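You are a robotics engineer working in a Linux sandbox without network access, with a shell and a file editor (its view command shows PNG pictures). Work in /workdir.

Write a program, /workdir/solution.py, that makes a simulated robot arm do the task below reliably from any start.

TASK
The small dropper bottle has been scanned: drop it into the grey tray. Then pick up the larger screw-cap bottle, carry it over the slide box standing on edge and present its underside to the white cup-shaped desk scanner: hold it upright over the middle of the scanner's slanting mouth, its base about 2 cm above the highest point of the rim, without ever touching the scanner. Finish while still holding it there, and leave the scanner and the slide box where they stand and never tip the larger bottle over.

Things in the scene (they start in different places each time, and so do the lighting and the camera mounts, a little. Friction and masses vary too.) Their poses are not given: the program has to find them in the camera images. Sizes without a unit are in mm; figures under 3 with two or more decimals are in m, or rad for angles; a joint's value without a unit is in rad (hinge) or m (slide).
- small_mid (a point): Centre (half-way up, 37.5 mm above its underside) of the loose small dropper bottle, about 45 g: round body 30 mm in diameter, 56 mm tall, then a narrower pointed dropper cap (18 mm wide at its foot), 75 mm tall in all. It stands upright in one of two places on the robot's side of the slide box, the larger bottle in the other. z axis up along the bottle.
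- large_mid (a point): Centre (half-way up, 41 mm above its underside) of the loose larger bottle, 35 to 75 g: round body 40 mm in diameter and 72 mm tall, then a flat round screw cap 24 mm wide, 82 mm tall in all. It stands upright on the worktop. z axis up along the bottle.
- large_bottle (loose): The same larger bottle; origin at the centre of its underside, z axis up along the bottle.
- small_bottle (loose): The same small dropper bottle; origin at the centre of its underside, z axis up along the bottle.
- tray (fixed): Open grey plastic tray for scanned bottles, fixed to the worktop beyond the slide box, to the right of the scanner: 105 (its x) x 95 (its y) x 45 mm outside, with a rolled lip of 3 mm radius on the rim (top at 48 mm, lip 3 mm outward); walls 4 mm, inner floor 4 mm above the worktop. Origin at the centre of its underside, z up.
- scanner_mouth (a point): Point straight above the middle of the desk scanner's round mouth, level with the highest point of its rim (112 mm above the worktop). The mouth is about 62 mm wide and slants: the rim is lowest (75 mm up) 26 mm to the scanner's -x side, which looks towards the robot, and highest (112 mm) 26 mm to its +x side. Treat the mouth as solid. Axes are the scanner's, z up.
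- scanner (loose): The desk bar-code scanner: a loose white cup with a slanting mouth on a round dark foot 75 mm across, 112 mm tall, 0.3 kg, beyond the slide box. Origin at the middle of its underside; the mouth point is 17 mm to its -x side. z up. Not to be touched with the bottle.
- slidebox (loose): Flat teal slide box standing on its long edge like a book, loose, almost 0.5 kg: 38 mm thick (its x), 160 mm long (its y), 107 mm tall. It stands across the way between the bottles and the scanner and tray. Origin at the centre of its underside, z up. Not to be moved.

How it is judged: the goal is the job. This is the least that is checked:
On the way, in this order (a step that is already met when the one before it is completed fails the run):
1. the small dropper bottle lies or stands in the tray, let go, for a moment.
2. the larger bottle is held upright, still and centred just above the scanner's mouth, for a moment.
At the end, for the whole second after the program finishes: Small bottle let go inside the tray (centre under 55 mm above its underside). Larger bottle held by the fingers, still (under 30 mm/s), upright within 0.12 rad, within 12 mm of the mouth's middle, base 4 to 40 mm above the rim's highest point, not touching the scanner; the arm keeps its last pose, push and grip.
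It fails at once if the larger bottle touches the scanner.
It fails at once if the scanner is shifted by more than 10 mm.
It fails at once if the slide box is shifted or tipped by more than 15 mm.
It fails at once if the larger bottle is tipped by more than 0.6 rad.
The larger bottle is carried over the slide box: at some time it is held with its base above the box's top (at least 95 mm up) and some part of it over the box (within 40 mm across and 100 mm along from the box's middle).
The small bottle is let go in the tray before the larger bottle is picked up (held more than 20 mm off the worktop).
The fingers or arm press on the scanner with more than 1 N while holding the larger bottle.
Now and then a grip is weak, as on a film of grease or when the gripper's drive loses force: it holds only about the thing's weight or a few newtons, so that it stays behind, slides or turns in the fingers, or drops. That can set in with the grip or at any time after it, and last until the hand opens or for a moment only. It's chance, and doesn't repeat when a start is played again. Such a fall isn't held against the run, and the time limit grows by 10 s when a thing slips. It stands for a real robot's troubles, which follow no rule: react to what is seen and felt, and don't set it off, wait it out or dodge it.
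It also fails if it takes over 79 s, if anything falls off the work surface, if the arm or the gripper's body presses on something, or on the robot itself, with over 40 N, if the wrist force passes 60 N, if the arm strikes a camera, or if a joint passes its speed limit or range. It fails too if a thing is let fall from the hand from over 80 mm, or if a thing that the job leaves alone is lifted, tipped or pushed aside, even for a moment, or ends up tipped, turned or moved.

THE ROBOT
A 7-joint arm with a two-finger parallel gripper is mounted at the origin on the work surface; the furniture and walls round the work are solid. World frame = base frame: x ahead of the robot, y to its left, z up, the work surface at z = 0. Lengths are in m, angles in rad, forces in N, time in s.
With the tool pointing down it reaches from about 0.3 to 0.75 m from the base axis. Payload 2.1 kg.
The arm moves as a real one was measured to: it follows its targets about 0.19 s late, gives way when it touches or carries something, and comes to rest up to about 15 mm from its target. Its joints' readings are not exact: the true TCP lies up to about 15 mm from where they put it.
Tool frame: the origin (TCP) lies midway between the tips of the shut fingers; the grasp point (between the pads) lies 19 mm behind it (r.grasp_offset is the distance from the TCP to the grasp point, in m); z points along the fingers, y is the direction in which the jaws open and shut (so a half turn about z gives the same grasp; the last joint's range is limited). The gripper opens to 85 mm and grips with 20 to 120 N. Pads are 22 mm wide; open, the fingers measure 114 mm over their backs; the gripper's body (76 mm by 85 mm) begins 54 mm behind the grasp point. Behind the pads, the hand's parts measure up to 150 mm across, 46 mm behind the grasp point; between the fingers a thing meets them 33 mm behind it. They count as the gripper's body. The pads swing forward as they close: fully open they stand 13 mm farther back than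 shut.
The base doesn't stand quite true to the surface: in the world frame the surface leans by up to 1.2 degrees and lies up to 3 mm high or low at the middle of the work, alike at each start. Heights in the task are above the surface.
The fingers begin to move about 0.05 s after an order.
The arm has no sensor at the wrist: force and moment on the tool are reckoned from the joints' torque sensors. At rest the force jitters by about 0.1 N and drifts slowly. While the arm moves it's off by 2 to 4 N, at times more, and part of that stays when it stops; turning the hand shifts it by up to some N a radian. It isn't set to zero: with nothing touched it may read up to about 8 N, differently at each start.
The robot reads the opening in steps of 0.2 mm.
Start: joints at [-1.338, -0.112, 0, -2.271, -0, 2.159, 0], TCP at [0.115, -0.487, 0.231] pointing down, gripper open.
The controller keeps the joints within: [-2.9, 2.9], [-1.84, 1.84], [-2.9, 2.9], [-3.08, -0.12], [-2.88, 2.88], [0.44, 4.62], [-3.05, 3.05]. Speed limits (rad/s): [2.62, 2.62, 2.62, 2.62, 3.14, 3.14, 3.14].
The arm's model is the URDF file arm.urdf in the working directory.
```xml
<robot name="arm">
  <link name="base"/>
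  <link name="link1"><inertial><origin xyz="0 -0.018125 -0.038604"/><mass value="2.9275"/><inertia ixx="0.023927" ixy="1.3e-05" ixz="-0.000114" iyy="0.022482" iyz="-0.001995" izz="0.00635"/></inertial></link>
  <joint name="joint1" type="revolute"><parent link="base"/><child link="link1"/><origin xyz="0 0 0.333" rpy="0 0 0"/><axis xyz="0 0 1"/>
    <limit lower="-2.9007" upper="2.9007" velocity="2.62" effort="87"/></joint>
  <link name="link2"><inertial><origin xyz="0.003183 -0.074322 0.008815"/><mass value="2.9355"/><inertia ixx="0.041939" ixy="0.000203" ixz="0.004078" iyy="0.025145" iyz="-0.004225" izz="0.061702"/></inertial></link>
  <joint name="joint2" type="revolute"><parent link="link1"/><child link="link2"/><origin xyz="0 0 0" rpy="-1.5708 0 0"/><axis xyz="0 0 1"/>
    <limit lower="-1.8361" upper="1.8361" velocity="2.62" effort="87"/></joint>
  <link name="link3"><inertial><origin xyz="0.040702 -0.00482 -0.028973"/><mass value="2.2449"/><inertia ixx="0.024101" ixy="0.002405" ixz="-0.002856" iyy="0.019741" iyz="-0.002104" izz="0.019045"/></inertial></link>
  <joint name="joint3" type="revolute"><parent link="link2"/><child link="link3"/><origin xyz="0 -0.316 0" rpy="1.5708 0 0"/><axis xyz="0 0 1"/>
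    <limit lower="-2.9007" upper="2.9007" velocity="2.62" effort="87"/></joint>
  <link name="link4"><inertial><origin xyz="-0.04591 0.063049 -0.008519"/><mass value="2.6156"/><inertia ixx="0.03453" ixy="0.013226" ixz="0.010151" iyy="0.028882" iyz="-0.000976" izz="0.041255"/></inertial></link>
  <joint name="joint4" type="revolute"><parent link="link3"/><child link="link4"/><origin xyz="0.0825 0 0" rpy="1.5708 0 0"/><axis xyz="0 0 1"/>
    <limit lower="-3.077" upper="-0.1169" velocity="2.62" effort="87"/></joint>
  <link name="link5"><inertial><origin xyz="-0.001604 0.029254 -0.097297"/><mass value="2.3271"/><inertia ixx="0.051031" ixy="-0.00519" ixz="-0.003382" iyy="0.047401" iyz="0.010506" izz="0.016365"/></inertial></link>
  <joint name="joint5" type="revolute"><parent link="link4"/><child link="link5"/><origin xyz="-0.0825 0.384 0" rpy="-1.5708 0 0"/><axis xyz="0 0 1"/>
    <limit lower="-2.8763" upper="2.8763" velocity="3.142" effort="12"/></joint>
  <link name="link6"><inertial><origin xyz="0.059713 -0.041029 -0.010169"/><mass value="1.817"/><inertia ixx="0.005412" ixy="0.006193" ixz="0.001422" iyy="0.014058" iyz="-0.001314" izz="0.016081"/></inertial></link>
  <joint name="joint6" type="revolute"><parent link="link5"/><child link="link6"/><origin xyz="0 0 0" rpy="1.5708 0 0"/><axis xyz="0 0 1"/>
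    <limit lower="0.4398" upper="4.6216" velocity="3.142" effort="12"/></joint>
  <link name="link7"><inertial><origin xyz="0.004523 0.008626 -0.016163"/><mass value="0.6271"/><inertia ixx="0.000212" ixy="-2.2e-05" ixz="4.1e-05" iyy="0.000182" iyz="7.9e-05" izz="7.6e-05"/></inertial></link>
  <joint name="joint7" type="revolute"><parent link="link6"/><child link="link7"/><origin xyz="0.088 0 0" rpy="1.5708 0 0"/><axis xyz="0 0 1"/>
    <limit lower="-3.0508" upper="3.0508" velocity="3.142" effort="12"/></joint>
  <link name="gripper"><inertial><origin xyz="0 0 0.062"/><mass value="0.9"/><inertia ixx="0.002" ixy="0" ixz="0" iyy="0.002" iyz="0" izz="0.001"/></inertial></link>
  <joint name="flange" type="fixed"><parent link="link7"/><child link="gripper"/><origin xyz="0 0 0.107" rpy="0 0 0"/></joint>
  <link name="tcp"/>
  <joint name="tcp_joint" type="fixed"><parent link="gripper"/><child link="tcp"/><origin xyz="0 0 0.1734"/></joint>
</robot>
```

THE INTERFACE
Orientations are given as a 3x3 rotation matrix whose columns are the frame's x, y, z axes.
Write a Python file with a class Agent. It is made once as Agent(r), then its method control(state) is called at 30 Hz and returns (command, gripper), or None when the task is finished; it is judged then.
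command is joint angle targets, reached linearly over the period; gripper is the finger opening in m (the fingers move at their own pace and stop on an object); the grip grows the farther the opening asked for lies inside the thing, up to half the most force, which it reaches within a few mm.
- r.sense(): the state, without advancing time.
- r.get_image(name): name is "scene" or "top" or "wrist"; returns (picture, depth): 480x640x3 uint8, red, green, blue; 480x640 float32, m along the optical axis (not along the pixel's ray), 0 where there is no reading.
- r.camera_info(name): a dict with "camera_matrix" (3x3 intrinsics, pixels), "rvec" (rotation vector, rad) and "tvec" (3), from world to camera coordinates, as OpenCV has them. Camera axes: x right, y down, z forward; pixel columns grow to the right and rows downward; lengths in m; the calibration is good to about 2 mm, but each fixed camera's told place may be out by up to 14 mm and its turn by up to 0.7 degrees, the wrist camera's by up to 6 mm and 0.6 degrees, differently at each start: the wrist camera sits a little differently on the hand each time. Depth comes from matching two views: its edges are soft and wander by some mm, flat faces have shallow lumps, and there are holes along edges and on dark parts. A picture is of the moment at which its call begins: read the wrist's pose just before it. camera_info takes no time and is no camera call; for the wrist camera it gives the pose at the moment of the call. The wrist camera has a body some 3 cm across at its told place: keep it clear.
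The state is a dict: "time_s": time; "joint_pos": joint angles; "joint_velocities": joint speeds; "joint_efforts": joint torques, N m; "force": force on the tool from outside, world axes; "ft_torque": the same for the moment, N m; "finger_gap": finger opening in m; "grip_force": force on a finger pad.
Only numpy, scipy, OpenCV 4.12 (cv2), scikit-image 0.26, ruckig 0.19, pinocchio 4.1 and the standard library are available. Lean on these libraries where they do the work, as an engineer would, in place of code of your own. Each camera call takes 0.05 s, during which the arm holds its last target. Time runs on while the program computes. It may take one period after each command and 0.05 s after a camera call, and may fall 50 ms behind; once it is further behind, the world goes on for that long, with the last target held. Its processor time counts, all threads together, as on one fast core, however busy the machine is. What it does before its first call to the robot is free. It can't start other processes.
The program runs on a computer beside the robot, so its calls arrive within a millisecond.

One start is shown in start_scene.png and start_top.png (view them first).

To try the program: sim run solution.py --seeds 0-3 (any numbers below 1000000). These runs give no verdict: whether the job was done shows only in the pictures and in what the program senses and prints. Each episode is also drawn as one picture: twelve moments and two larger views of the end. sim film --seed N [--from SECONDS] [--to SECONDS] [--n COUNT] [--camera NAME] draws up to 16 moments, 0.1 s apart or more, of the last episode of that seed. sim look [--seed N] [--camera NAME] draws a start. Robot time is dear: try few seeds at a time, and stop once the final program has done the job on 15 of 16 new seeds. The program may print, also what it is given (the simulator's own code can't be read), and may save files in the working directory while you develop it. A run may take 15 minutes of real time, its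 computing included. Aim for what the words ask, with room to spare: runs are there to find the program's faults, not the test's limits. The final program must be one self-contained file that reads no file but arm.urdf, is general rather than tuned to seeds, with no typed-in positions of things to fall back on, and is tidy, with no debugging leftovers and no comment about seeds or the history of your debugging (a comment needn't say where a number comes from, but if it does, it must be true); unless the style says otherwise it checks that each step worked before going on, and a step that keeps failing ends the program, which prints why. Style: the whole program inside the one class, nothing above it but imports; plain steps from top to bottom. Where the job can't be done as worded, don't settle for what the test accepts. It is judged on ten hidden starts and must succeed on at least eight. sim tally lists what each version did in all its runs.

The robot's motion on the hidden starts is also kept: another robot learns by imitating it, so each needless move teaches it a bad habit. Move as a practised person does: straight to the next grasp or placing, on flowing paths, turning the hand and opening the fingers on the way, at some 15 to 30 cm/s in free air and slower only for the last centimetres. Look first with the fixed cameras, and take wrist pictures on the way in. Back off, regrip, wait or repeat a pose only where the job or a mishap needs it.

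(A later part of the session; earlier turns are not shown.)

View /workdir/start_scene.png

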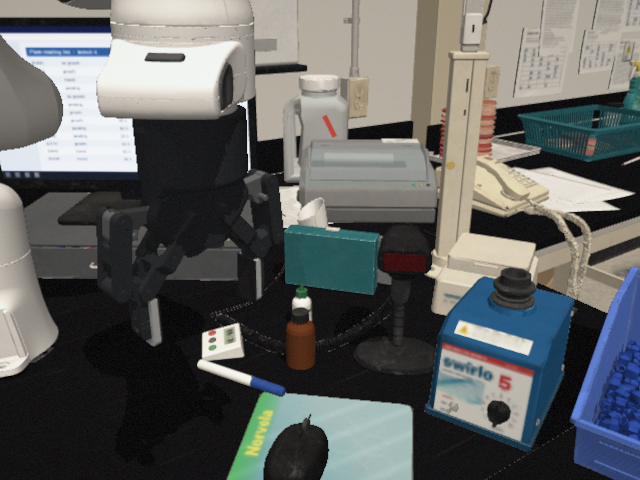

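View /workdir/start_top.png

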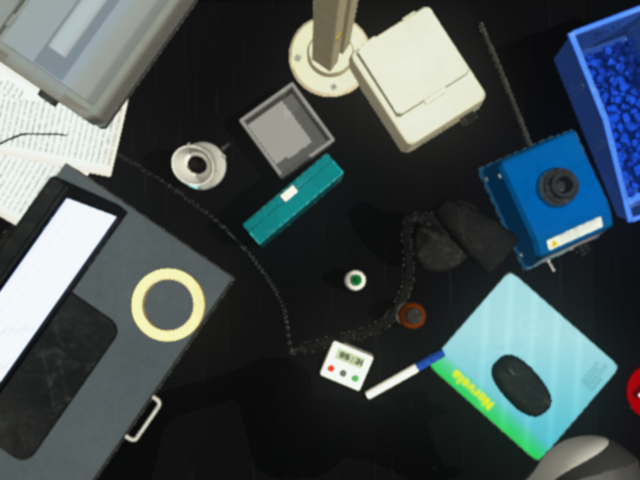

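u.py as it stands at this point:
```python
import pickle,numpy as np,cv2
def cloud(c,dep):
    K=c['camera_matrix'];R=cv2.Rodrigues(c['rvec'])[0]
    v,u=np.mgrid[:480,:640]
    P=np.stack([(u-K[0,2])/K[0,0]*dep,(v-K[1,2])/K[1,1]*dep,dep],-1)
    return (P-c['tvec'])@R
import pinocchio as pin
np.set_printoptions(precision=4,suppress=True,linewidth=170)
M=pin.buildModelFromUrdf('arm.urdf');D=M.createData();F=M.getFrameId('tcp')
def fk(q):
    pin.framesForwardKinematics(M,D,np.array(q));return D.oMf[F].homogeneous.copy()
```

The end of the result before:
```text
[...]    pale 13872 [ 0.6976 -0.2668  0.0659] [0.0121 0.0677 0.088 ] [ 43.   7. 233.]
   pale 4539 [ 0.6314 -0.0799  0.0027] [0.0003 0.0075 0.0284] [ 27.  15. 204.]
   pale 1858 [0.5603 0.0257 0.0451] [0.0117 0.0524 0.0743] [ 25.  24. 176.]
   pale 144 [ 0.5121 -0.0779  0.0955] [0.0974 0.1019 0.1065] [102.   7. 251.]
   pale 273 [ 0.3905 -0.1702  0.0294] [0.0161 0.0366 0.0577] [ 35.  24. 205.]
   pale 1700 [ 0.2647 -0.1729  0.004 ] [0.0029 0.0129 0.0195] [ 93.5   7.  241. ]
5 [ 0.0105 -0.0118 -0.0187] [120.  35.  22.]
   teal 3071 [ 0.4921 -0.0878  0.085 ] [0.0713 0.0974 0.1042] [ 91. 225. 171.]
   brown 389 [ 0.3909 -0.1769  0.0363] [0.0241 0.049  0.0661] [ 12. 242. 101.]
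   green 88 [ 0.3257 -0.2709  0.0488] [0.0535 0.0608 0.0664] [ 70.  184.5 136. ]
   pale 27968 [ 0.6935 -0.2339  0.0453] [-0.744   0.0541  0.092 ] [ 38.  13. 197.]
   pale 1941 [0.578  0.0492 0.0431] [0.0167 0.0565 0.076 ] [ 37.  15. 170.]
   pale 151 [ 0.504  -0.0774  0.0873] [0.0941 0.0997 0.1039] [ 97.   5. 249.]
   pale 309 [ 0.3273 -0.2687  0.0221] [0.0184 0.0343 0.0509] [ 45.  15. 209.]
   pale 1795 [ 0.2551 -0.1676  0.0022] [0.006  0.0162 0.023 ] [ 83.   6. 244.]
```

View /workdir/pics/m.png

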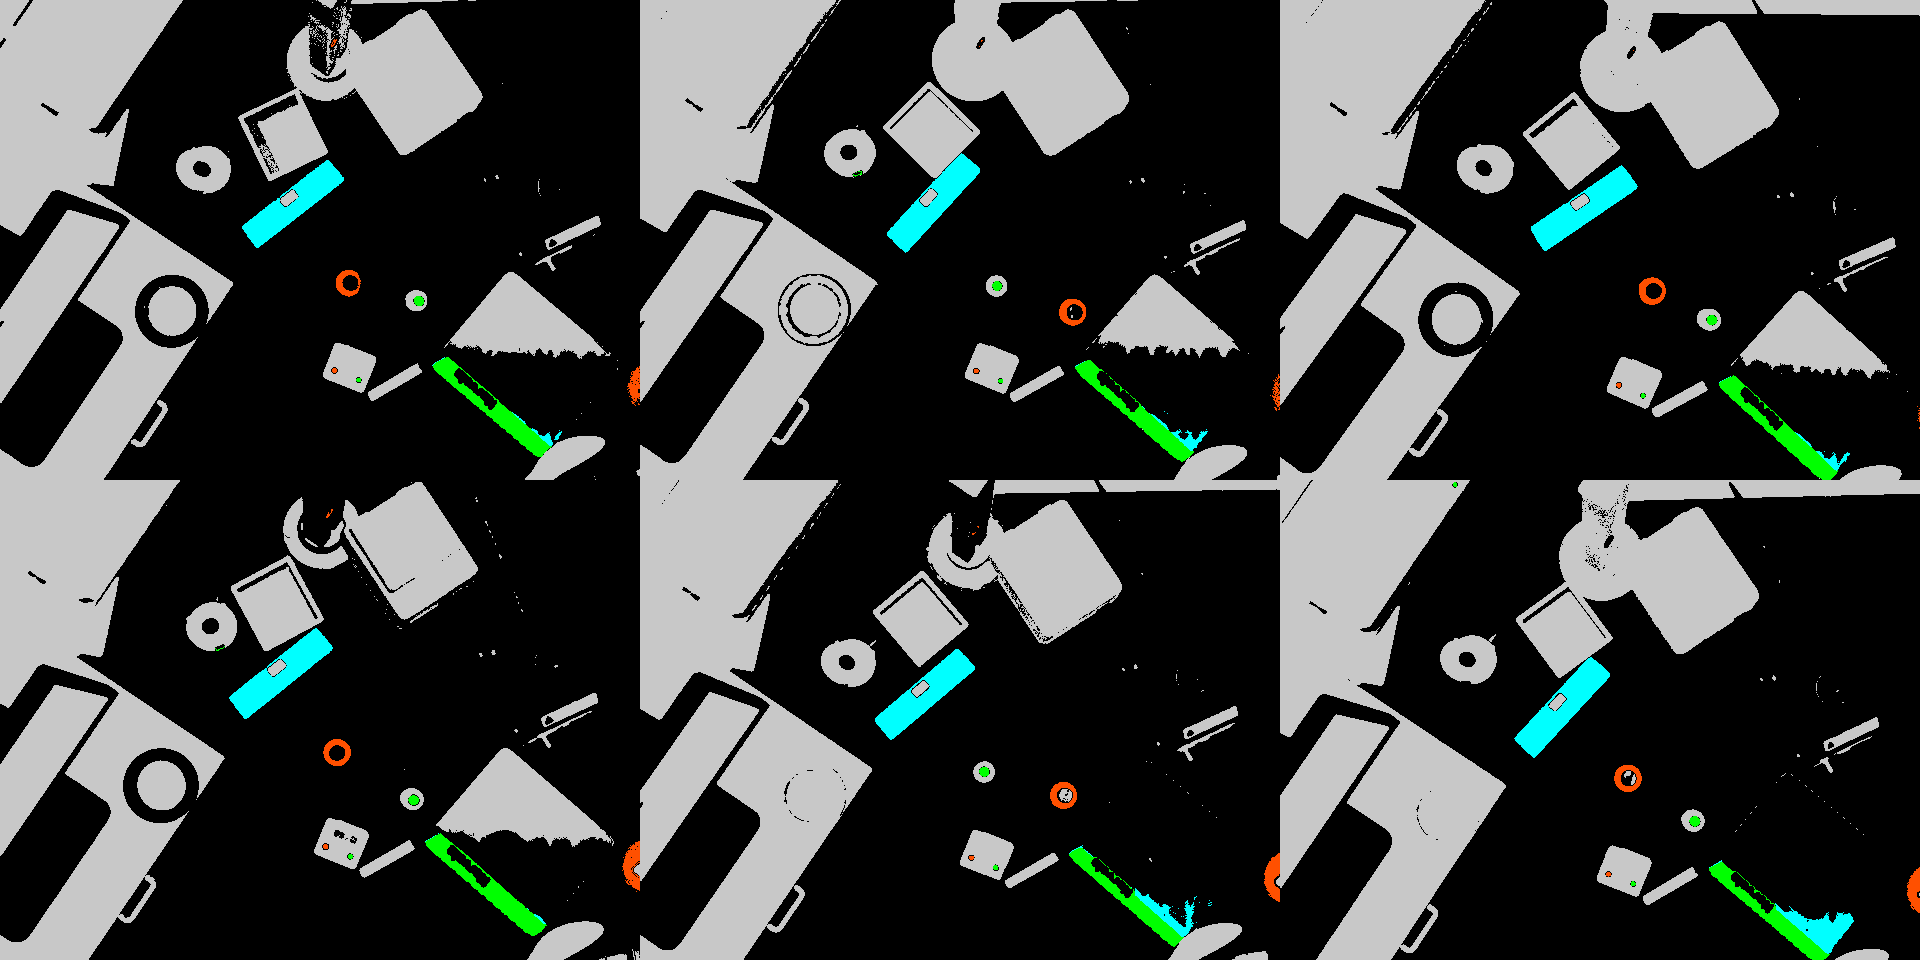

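```bash
cd /workdir; cat > ex.py <<'E'
import numpy as np, pickle, pinocchio as pin
from scipy.spatial.transform import Rotation as Ro
class Agent:
    def __init__(s,r):
        s.r=r;s.M=pin.buildModelFromUrdf('arm.urdf');s.D=s.M.createData();s.F=s.M.getFrameId('tcp');s.g=s.job();s.log=[];s.ims=[]
    def control(s,st):
        s.st=st;return next(s.g,None)
    def ik(s,p,q):
        R=Ro.from_euler('ZX',[p[3],np.pi]).as_matrix();q=q.copy();q[2]=p[4];fr=[0,1,3,4,5,6]
        for _ in range(6):
            J=pin.computeFrameJacobian(s.M,s.D,q,s.F,pin.LOCAL_WORLD_ALIGNED);pin.framesForwardKinematics(s.M,s.D,q);T=s.D.oMf[s.F]
            q[fr]+=np.linalg.solve(J[:,fr],np.r_[p[:3]-T.translation,pin.log3(R@T.rotation.T)])
        return q
    def shot(s,n):
        st=s.r.sense();s.ims.append((n,st,s.r.camera_info(n))+tuple(s.r.get_image(n)))
    def job(s):
        q=s.st['joint_pos'].copy();p=np.array([.1154,-.4867,.2318,-1.338,0]);s.shot('wrist');s.shot('top')
        for g,T,grip,mv in [([.40,-.19,.17,-.45,0],2.2,.085,1),([.40,-.19,.11,-.45,0],.8,.065,0),([.40,-.19,.19,-.45,0],.8,.03,0),([.62,-.08,.19,.7,0],1.8,.03,1),([.585,.04,.21,.5,.6],1.5,.04,0),([.585,.04,.18,.5,.6],.8,.04,0)]:
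            g=np.array(g);t0=s.r.sense()['time_s'];nx=.6
            while (t:=s.st['time_s']-t0)<T+1.:
                u=np.clip(t/T,0,1);q=s.ik(p+(g-p)*u**3*(10-15*u+6*u*u),q);s.log.append((s.st,q));yield q,grip
                if mv and t>nx and t<T+.2:s.shot('wrist');nx+=.4;s.st=s.r.sense()
            p=g
            for n in('wrist','top','scene'):s.shot(n)
        pickle.dump((s.log,s.ims),open('/workdir/data/ex.pkl','wb'))
E
sim run ex.py --seeds 0; cat > v5.py <<'E'
from u import *
log,ims=pickle.load(open('data/ex.pkl','rb'))
for st,q in log[::4]:
    a=fk(q)[:3,3];b=fk(st['joint_pos'])[:3,3];print(f"{st['time_s']:.2f}",a,(b-a)*1000,(st['joint_pos']-q),st['finger_gap'])
def mont(l,n):
    l=l+[l[0]*0]*(-len(l)%n);return np.vstack([np.hstack(l[i:i+n]) for i in range(0,len(l),n)])[...,::-1]
cv2.imwrite('pics/w.png',cv2.resize(mont([i[3] for i in ims if i[0]=='wrist'],4),None,fx=.75,fy=.75))
cv2.imwrite('pics/t.png',mont([i[3] for i in ims if i[0]=='top'][-3:]+[i[3] for i in ims if i[0]=='scene'][-3:],3))
E
python v5.py
```

View /workdir/pics/w.png

View /workdir/pics/t.png

```text
seed 0: ran (16.27 s, 0.06 s of it while the program computed)
  peaks (forces smoothed over 0.04 s; joint_speed as a share of its limit): {'wrist_N': 1.58, 'joint_speed': 0.33}
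seed 0 drawn, picture: /workdir/pics/film_7_0.png
1 run
0.00 [ 0.1154 -0.4867  0.2318] [ 0.0432  0.0294 -0.002 ] [ 0.0001 -0.0008  0.     -0.0012  0.      0.0015 -0.    ] 0.0854
0.23 [ 0.116  -0.4861  0.2317] [-0.5373 -0.5736  0.1223] [-0.0013  0.0003  0.      0.0004  0.      0.001   0.0004] 0.085
0.37 [ 0.1196 -0.4823  0.2309] [-4.1332 -4.3392  0.9077] [-0.0101  0.0077  0.      0.0108  0.     -0.0021  0.0028] 0.085
0.50 [ 0.1282 -0.4734  0.229 ] [-11.4499 -12.8534   2.6339] [-0.0288  0.0246  0.      0.0345  0.     -0.0091  0.0082] 0.085
0.63 [ 0.1426 -0.4583  0.2259] [-20.3466 -24.4749   3.6703] [-0.0536  0.0514  0.      0.0678  0.     -0.0203  0.0161] 0.085
0.82 [ 0.172  -0.4277  0.2195] [-32.0562 -40.3042   3.9183] [-0.0919  0.0892  0.0001  0.1113  0.     -0.0398  0.0261] 0.085
0.95 [ 0.1991 -0.3994  0.2136] [-40.2802 -51.7272   5.5979] [-0.1252  0.1045  0.0013  0.131   0.     -0.049   0.0272] 0.085
1.08 [ 0.2296 -0.3676  0.207 ] [-44.3931 -58.611    6.9978] [-0.1501  0.1029  0.0019  0.1312  0.     -0.0532  0.0215] 0.085
1.27 [ 0.2738 -0.3215  0.1974] [-45.4208 -60.8017   8.4416] [-0.1721  0.0762  0.0056  0.106   0.     -0.055   0.0123] 0.085
1.40 [ 0.3052 -0.2889  0.1906] [-46.8628 -60.4775   9.3693] [-0.1827  0.0458  0.0073  0.0777  0.     -0.0551  0.0027] 0.085
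1.53 [ 0.3337 -0.2591  0.1844] [-42.6047 -53.5195   8.8696] [-0.1675  0.0141  0.0076  0.0448  0.     -0.0511 -0.006 ] 0.085
1.72 [ 0.3658 -0.2256  0.1774] [-36.7605 -41.4741   8.4209] [-0.1366 -0.0222  0.0084  0.0064  0.     -0.0442 -0.0062] 0.085
1.85 [ 0.3825 -0.2082  0.1738] [-31.1885 -31.5303   9.4815] [-0.1077 -0.0419  0.0084 -0.0123  0.     -0.0382 -0.0077] 0.085
2.03 [ 0.3958 -0.1944  0.1709] [-20.7399 -14.1478   6.797 ] [-0.0584 -0.0456  0.0084 -0.0262  0.     -0.0227 -0.0042] 0.085
2.17 [ 0.3994 -0.1906  0.1701] [-15.4053  -4.9054   3.0466] [-0.0332 -0.0378  0.0084 -0.0294  0.     -0.0121 -0.0032] 0.085
2.30 [ 0.4  -0.19  0.17] [-9.9729  1.3718  0.6559] [-0.0146 -0.0265  0.0084 -0.0248  0.     -0.0064 -0.0032] 0.085
2.48 [ 0.4  -0.19  0.17] [-6.7783  3.2158 -0.325 ] [-0.0076 -0.0178  0.0084 -0.0182  0.     -0.0053 -0.0032] 0.085
2.62 [ 0.4  -0.19  0.17] [-6.2749  2.9609 -0.2782] [-0.0076 -0.0163  0.0084 -0.0166  0.     -0.0053 -0.0032] 0.085
2.75 [ 0.4  -0.19  0.17] [-6.1482  2.9006 -0.1675] [-0.0076 -0.0163  0.0084 -0.0163  0.     -0.0053 -0.0032] 0.085
2.88 [ 0.4  -0.19  0.17] [-6.1389  2.8986 -0.1578] [-0.0076 -0.0163  0.0084 -0.0163  0.     -0.0053 -0.0032] 0.085
3.02 [ 0.4  -0.19  0.17] [-6.1408  2.8957 -0.1619] [-0.0076 -0.0162  0.0084 -0.0163  0.     -0.0053 -0.0032] 0.085
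3.15 [ 0.4  -0.19  0.17] [-6.1424  2.895  -0.1591] [-0.0076 -0.0163  0.0084 -0.0163  0.     -0.0053 -0.0032] 0.085
3.28 [ 0.4  -0.19  0.17] [-6.137   2.8928 -0.157 ] [-0.0076 -0.0163  0.0084 -0.0163  0.     -0.0052 -0.0032] 0.085
3.57 [ 0.4   -0.19   0.169] [-6.1199  2.8861  0.8237] [-0.0076 -0.018   0.0084 -0.0152  0.     -0.008  -0.0032] 0.0794
3.70 [ 0.4    -0.19    0.1609] [-6.1265  2.8847  8.9309] [-0.0076 -0.0333  0.0084 -0.0071  0.     -0.0315 -0.0032] 0.06520000000000001
3.83 [ 0.4    -0.19    0.1447] [-5.1579  2.4405 23.6457] [-0.0076 -0.0611  0.0084  0.0074  0.     -0.072  -0.0032] 0.065
3.97 [ 0.4    -0.19    0.1265] [-2.632   1.2762 34.8312] [-0.0076 -0.0814  0.0084  0.0191  0.     -0.1003 -0.0032] 0.065
4.10 [ 0.4    -0.19    0.1139] [-1.3947  0.7378 32.0911] [-0.0076 -0.0763  0.0084  0.0162  0.     -0.0913 -0.0032] 0.065
4.23 [ 0.4  -0.19  0.11] [-1.8646  1.0354 17.5823] [-0.0076 -0.0449  0.0084  0.0065  0.     -0.0543 -0.0032] 0.065
4.37 [ 0.4  -0.19  0.11] [-2.3055  1.3105  4.5776] [-0.0076 -0.013   0.0084  0.0026  0.     -0.0246 -0.0032] 0.065
4.50 [ 0.4  -0.19  0.11] [-2.303   1.3343 -0.2749] [-0.0076  0.      0.0084  0.0026  0.     -0.0144 -0.0032] 0.065
4.63 [ 0.4  -0.19  0.11] [-2.118   1.252  -0.4839] [-0.0076  0.0007  0.0084  0.0026  0.     -0.0131 -0.0032] 0.065
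4.77 [ 0.4  -0.19  0.11] [-2.0196  1.203  -0.4533] [-0.0076  0.0007  0.0084  0.0026  0.     -0.0127 -0.0032] 0.065
4.90 [ 0.4  -0.19  0.11] [-1.9995  1.1913 -0.4452] [-0.0076  0.0007  0.0084  0.0026  0.     -0.0127 -0.0032] 0.065
5.03 [ 0.4  -0.19  0.11] [-1.9993  1.1902 -0.4466] [-0.0076  0.0007  0.0084  0.0026  0.     -0.0127 -0.0032] 0.065
5.17 [ 0.4  -0.19  0.11] [-2.0001  1.1885 -0.4465] [-0.0076  0.0007  0.0084  0.0026  0.     -0.0127 -0.0032] 0.065
5.45 [ 0.4    -0.19    0.1101] [-1.9967  1.1916 -0.4992] [-0.0076  0.0009  0.0084  0.0026  0.     -0.0125 -0.0032] 0.065
5.58 [ 0.4    -0.19    0.1152] [-1.9832  1.1867 -5.5979] [-0.0076  0.013   0.0084 -0.0002  0.      0.0024 -0.0032] 0.0494
5.72 [ 0.4   -0.19   0.132] [ -1.9661   1.1764 -22.4266] [-0.0076  0.0512  0.0084 -0.011   0.      0.0515 -0.0032] 0.030600000000000002
5.85 [ 0.4    -0.19    0.1562] [ -0.136    0.2956 -43.1059] [-0.0076  0.0953  0.0084 -0.0284  0.      0.1194 -0.0032] 0.030000000000000002
5.98 [ 0.4    -0.19    0.1778] [  1.8382  -0.6926 -50.617 ] [-0.0076  0.109   0.0084 -0.0355  0.      0.141  -0.0032] 0.030000000000000002
6.12 [ 0.4    -0.19    0.1887] [  3.9824  -1.7862 -37.7605] [-0.0076  0.0829  0.0084 -0.0241  0.      0.1058 -0.0032] 0.030000000000000002
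6.25 [ 0.4  -0.19  0.19] [  4.9833  -2.326  -16.274 ] [-0.0076  0.0403  0.0084 -0.0072  0.      0.0537 -0.0032] 0.030000000000000002
6.38 [ 0.4  -0.19  0.19] [ 4.2631 -2.0223 -4.4356] [-0.0076  0.0127  0.0084 -0.0032  0.      0.0288 -0.0032] 0.030000000000000002
6.52 [ 0.4  -0.19  0.19] [ 3.72   -1.7751 -2.2933] [-0.0076  0.0068  0.0084 -0.0032  0.      0.0236 -0.0032] 0.030000000000000002
6.65 [ 0.4  -0.19  0.19] [ 3.4489 -1.6426 -2.3958] [-0.0076  0.0068  0.0084 -0.0032  0.      0.0225 -0.0032] 0.030000000000000002
6.78 [ 0.4  -0.19  0.19] [ 3.3872 -1.6171 -2.4176] [-0.0076  0.0068  0.0084 -0.0032  0.      0.0223 -0.0032] 0.030000000000000002
6.92 [ 0.4  -0.19  0.19] [ 3.3761 -1.6085 -2.4234] [-0.0076  0.0068  0.0084 -0.0032  0.      0.0222 -0.0032] 0.030000000000000002
7.05 [ 0.4  -0.19  0.19] [ 3.3737 -1.6128 -2.4246] [-0.0076  0.0068  0.0084 -0.0032  0.      0.0222 -0.0032] 0.030000000000000002
7.18 [ 0.4  -0.19  0.19] [ 3.3788 -1.6157 -2.4182] [-0.0076  0.0068  0.0084 -0.0032  0.      0.0222 -0.0032] 0.030000000000000002
7.47 [ 0.4003 -0.1898  0.19  ] [ 3.0317 -1.7856 -2.4185] [-0.0083  0.0061  0.0084 -0.0039  0.      0.0223 -0.002 ] 0.030000000000000002
7.60 [ 0.4039 -0.188   0.19  ] [-0.5313 -3.5647 -2.4237] [-0.0154 -0.0013  0.0084 -0.0116  0.      0.0225  0.0095] 0.030000000000000002
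7.73 [ 0.4134 -0.1833  0.19  ] [-9.6889 -7.655  -2.4202] [-0.0321 -0.0212  0.0084 -0.0324  0.      0.0235  0.0407] 0.030000000000000002
7.87 [ 0.4297 -0.1752  0.19  ] [-23.5909 -11.6019  -2.166 ] [-0.0516 -0.0556  0.0084 -0.0688  0.      0.026   0.0848] 0.030000000000000002
8.05 [ 0.4622 -0.1589  0.19  ] [-42.0161 -16.6733   0.4416] [-0.0724 -0.1106  0.0084 -0.1261  0.      0.0348  0.144 ] 0.030000000000000002
8.18 [ 0.491  -0.1445  0.19  ] [-53.0048 -20.643    2.222 ] [-0.0822 -0.145   0.0084 -0.1668  0.      0.0469  0.1893] 0.030000000000000002
8.32 [ 0.5214 -0.1293  0.19  ] [-58.1312 -22.1023   4.0515] [-0.0809 -0.1659  0.0084 -0.196   0.      0.0603  0.2095] 0.030000000000000002
8.50 [ 0.5611 -0.1094  0.19  ] [-57.4433 -20.0704   5.1604] [-0.0674 -0.1712  0.0084 -0.2133  0.      0.0734  0.2192] 0.030000000000000002
8.63 [ 0.5852 -0.0974  0.19  ] [-54.0952 -18.0937   4.2811] [-0.0577 -0.1632  0.0084 -0.2136  0.      0.0793  0.2113] 0.030000000000000002
8.77 [ 0.6032 -0.0884  0.19  ] [-44.1522 -13.372    3.9183] [-0.0432 -0.1393  0.0084 -0.1887  0.      0.0765  0.1743] 0.030000000000000002
8.95 [ 0.6168 -0.0816  0.19  ] [-27.3841  -5.6277   1.7299] [-0.024  -0.0929  0.0084 -0.1337  0.      0.0639  0.1187] 0.030000000000000002
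9.08 [ 0.6198 -0.0801  0.19  ] [-15.8173  -1.236   -0.125 ] [-0.014  -0.0582  0.0084 -0.0895  0.      0.0512  0.0702] 0.030000000000000002
9.27 [ 0.62 -0.08  0.19] [-5.0783  1.7801 -1.7737] [-0.0069 -0.0252  0.0084 -0.0459  0.      0.0379  0.0313] 0.030000000000000002
9.40 [ 0.62 -0.08  0.19] [-2.6857  1.6033 -2.258 ] [-0.0066 -0.0169  0.0084 -0.0348  0.      0.0339  0.022 ] 0.030000000000000002
9.53 [ 0.62 -0.08  0.19] [-2.1691  1.5348 -2.0194] [-0.0066 -0.0154  0.0084 -0.0319  0.      0.032   0.019 ] 0.030000000000000002
9.67 [ 0.62 -0.08  0.19] [-2.0457  1.5147 -1.7162] [-0.0066 -0.0154  0.0084 -0.0311  0.      0.0312  0.0181] 0.030000000000000002
9.80 [ 0.62 -0.08  0.19] [-2.0266  1.5131 -1.6536] [-0.0066 -0.0154  0.0084 -0.0309  0.      0.031   0.0178] 0.030000000000000002
9.93 [ 0.62 -0.08  0.19] [-2.0385  1.518  -1.6595] [-0.0066 -0.0154  0.0084 -0.0309  0.      0.0309  0.0177] 0.030000000000000002
10.07 [ 0.62 -0.08  0.19] [-2.0392  1.5235 -1.6547] [-0.0066 -0.0154  0.0084 -0.0309  0.      0.0309  0.0177] 0.030000000000000002
10.35 [ 0.62 -0.08  0.19] [-2.0373  1.5063 -1.6615] [-0.0065 -0.0154  0.0083 -0.0309  0.      0.0309  0.0176] 0.030000000000000002
10.48 [ 0.6196 -0.0786  0.1902] [-1.643   0.1352 -1.8883] [-0.0023 -0.0135  0.0014 -0.0287  0.0024  0.0306  0.0117] 0.04
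10.62 [ 0.618  -0.073   0.1912] [-0.0432 -5.4284 -2.8234] [ 0.0149 -0.006  -0.0264 -0.02    0.0117  0.0296 -0.0123] 0.04
10.75 [ 0.6148 -0.0622  0.193 ] [  3.1487 -14.8069  -4.6961] [ 0.0485  0.0078 -0.0784 -0.0038  0.0286  0.0275 -0.0585] 0.04
10.88 [ 0.6102 -0.0464  0.1956] [  8.3493 -21.5493  -7.3541] [ 0.0852  0.0256 -0.1308  0.0178  0.0501  0.0248 -0.1108] 0.04
11.02 [ 0.6047 -0.0275  0.1988] [ 14.5745 -25.5036 -10.1288] [ 0.1104  0.044  -0.1656  0.0413  0.0626  0.0215 -0.143 ] 0.04
11.15 [ 0.5989 -0.0076  0.2021] [ 19.7288 -26.9094 -11.7247] [ 0.123   0.0567 -0.1815  0.0588  0.0618  0.0184 -0.155 ] 0.04
11.28 [0.5935 0.0107 0.2051] [ 21.3626 -24.4741 -11.5038] [ 0.1223  0.0578 -0.1772  0.0618  0.0557  0.0175 -0.1502] 0.04
11.42 [0.5893 0.0254 0.2076] [ 19.9798 -18.4284  -9.5556] [ 0.1092  0.0506 -0.154   0.0548  0.0479  0.0168 -0.1307] 0.04
11.55 [0.5865 0.0349 0.2092] [16.7887 -9.9965 -6.8946] [ 0.0867  0.0404 -0.1168  0.0436  0.04    0.0158 -0.1007] 0.04
11.68 [0.5852 0.0393 0.2099] [13.0077 -1.2476 -4.5717] [ 0.0603  0.0313 -0.0744  0.0322  0.0328  0.0149 -0.0669] 0.04
11.82 [0.585 0.04  0.21 ] [ 9.8958  5.1923 -3.1883] [ 0.0376  0.025  -0.0396  0.0232  0.0275  0.0145 -0.0394] 0.04
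11.95 [0.585 0.04  0.21 ] [ 8.3017  7.145  -2.9369] [ 0.0261  0.0223 -0.0242  0.0185  0.0253  0.0145 -0.0274] 0.04
12.08 [0.585 0.04  0.21 ] [ 7.8331  6.3474 -3.2719] [ 0.0218  0.0221 -0.0213  0.0171  0.0249  0.0145 -0.0254] 0.04
12.22 [0.585 0.04  0.21 ] [ 7.7265  5.3739 -3.463 ] [ 0.0201  0.0221 -0.0212  0.0167  0.0249  0.0145 -0.0254] 0.04
12.35 [0.585 0.04  0.21 ] [ 7.7249  5.214  -3.4758] [ 0.0198  0.0221 -0.0212  0.0166  0.0249  0.0145 -0.0254] 0.04
12.48 [0.585 0.04  0.21 ] [ 7.7165  5.4036 -3.4554] [ 0.0198  0.0221 -0.0208  0.0166  0.0249  0.0145 -0.0253] 0.04
12.62 [0.585 0.04  0.21 ] [ 7.7105  5.5047 -3.4434] [ 0.0198  0.0221 -0.0207  0.0166  0.0249  0.0145 -0.0252] 0.04
12.75 [0.585 0.04  0.21 ] [ 7.71    5.5149 -3.4443] [ 0.0198  0.0221 -0.0207  0.0166  0.0249  0.0145 -0.0252] 0.04
13.03 [0.585  0.04   0.2098] [ 7.712   5.5122 -3.2915] [ 0.0198  0.0219 -0.0207  0.0168  0.0251  0.0142 -0.0253] 0.04
13.17 [0.585  0.04   0.2069] [ 7.697   5.515  -0.3518] [ 0.0198  0.018  -0.0207  0.0203  0.0283  0.0076 -0.0274] 0.04
13.30 [0.585  0.04   0.1996] [7.1853 5.3169 6.3553] [ 0.0197  0.0079 -0.0207  0.0274  0.0354 -0.0086 -0.0322] 0.04
13.43 [0.585  0.04   0.1904] [ 4.8021  4.4743 12.8684] [ 0.0196 -0.0054 -0.0207  0.0314  0.042  -0.0288 -0.0364] 0.04
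13.57 [0.585  0.04   0.1831] [ 0.7713  3.086  15.0878] [ 0.0192 -0.0162 -0.0207  0.0272  0.0436 -0.0421 -0.037 ] 0.04
13.70 [0.585  0.04   0.1802] [-1.3576  1.9146 12.3916] [ 0.0178 -0.0176 -0.0207  0.019   0.0415 -0.0382 -0.0345] 0.04
13.83 [0.585 0.04  0.18 ] [-1.1024 -0.7057 10.0551] [ 0.0133 -0.0147 -0.0207  0.0158  0.0387 -0.0319 -0.0345] 0.04
13.97 [0.585 0.04  0.18 ] [-0.9089 -1.7973  8.7749] [ 0.0113 -0.0124 -0.0207  0.015   0.0376 -0.0292 -0.0345] 0.04
14.10 [0.585 0.04  0.18 ] [-0.7927 -2.0325  8.5674] [ 0.0109 -0.0119 -0.0207  0.0149  0.0371 -0.0286 -0.0344] 0.04
14.23 [0.585 0.04  0.18 ] [-0.7471 -2.0837  8.5611] [ 0.0109 -0.0119 -0.0207  0.0149  0.0369 -0.0285 -0.0343] 0.04
14.37 [0.585 0.04  0.18 ] [-0.7368 -2.0865  8.5651] [ 0.0109 -0.0119 -0.0207  0.0149  0.0369 -0.0285 -0.0343] 0.04
14.50 [0.585 0.04  0.18 ] [-0.7343 -2.0968  8.5657] [ 0.0109 -0.0119 -0.0207  0.0149  0.0369 -0.0284 -0.0343] 0.04
14.63 [0.585 0.04  0.18 ] [-0.7341 -2.089   8.5662] [ 0.0109 -0.0119 -0.0206  0.0149  0.0369 -0.0284 -0.0343] 0.04
```

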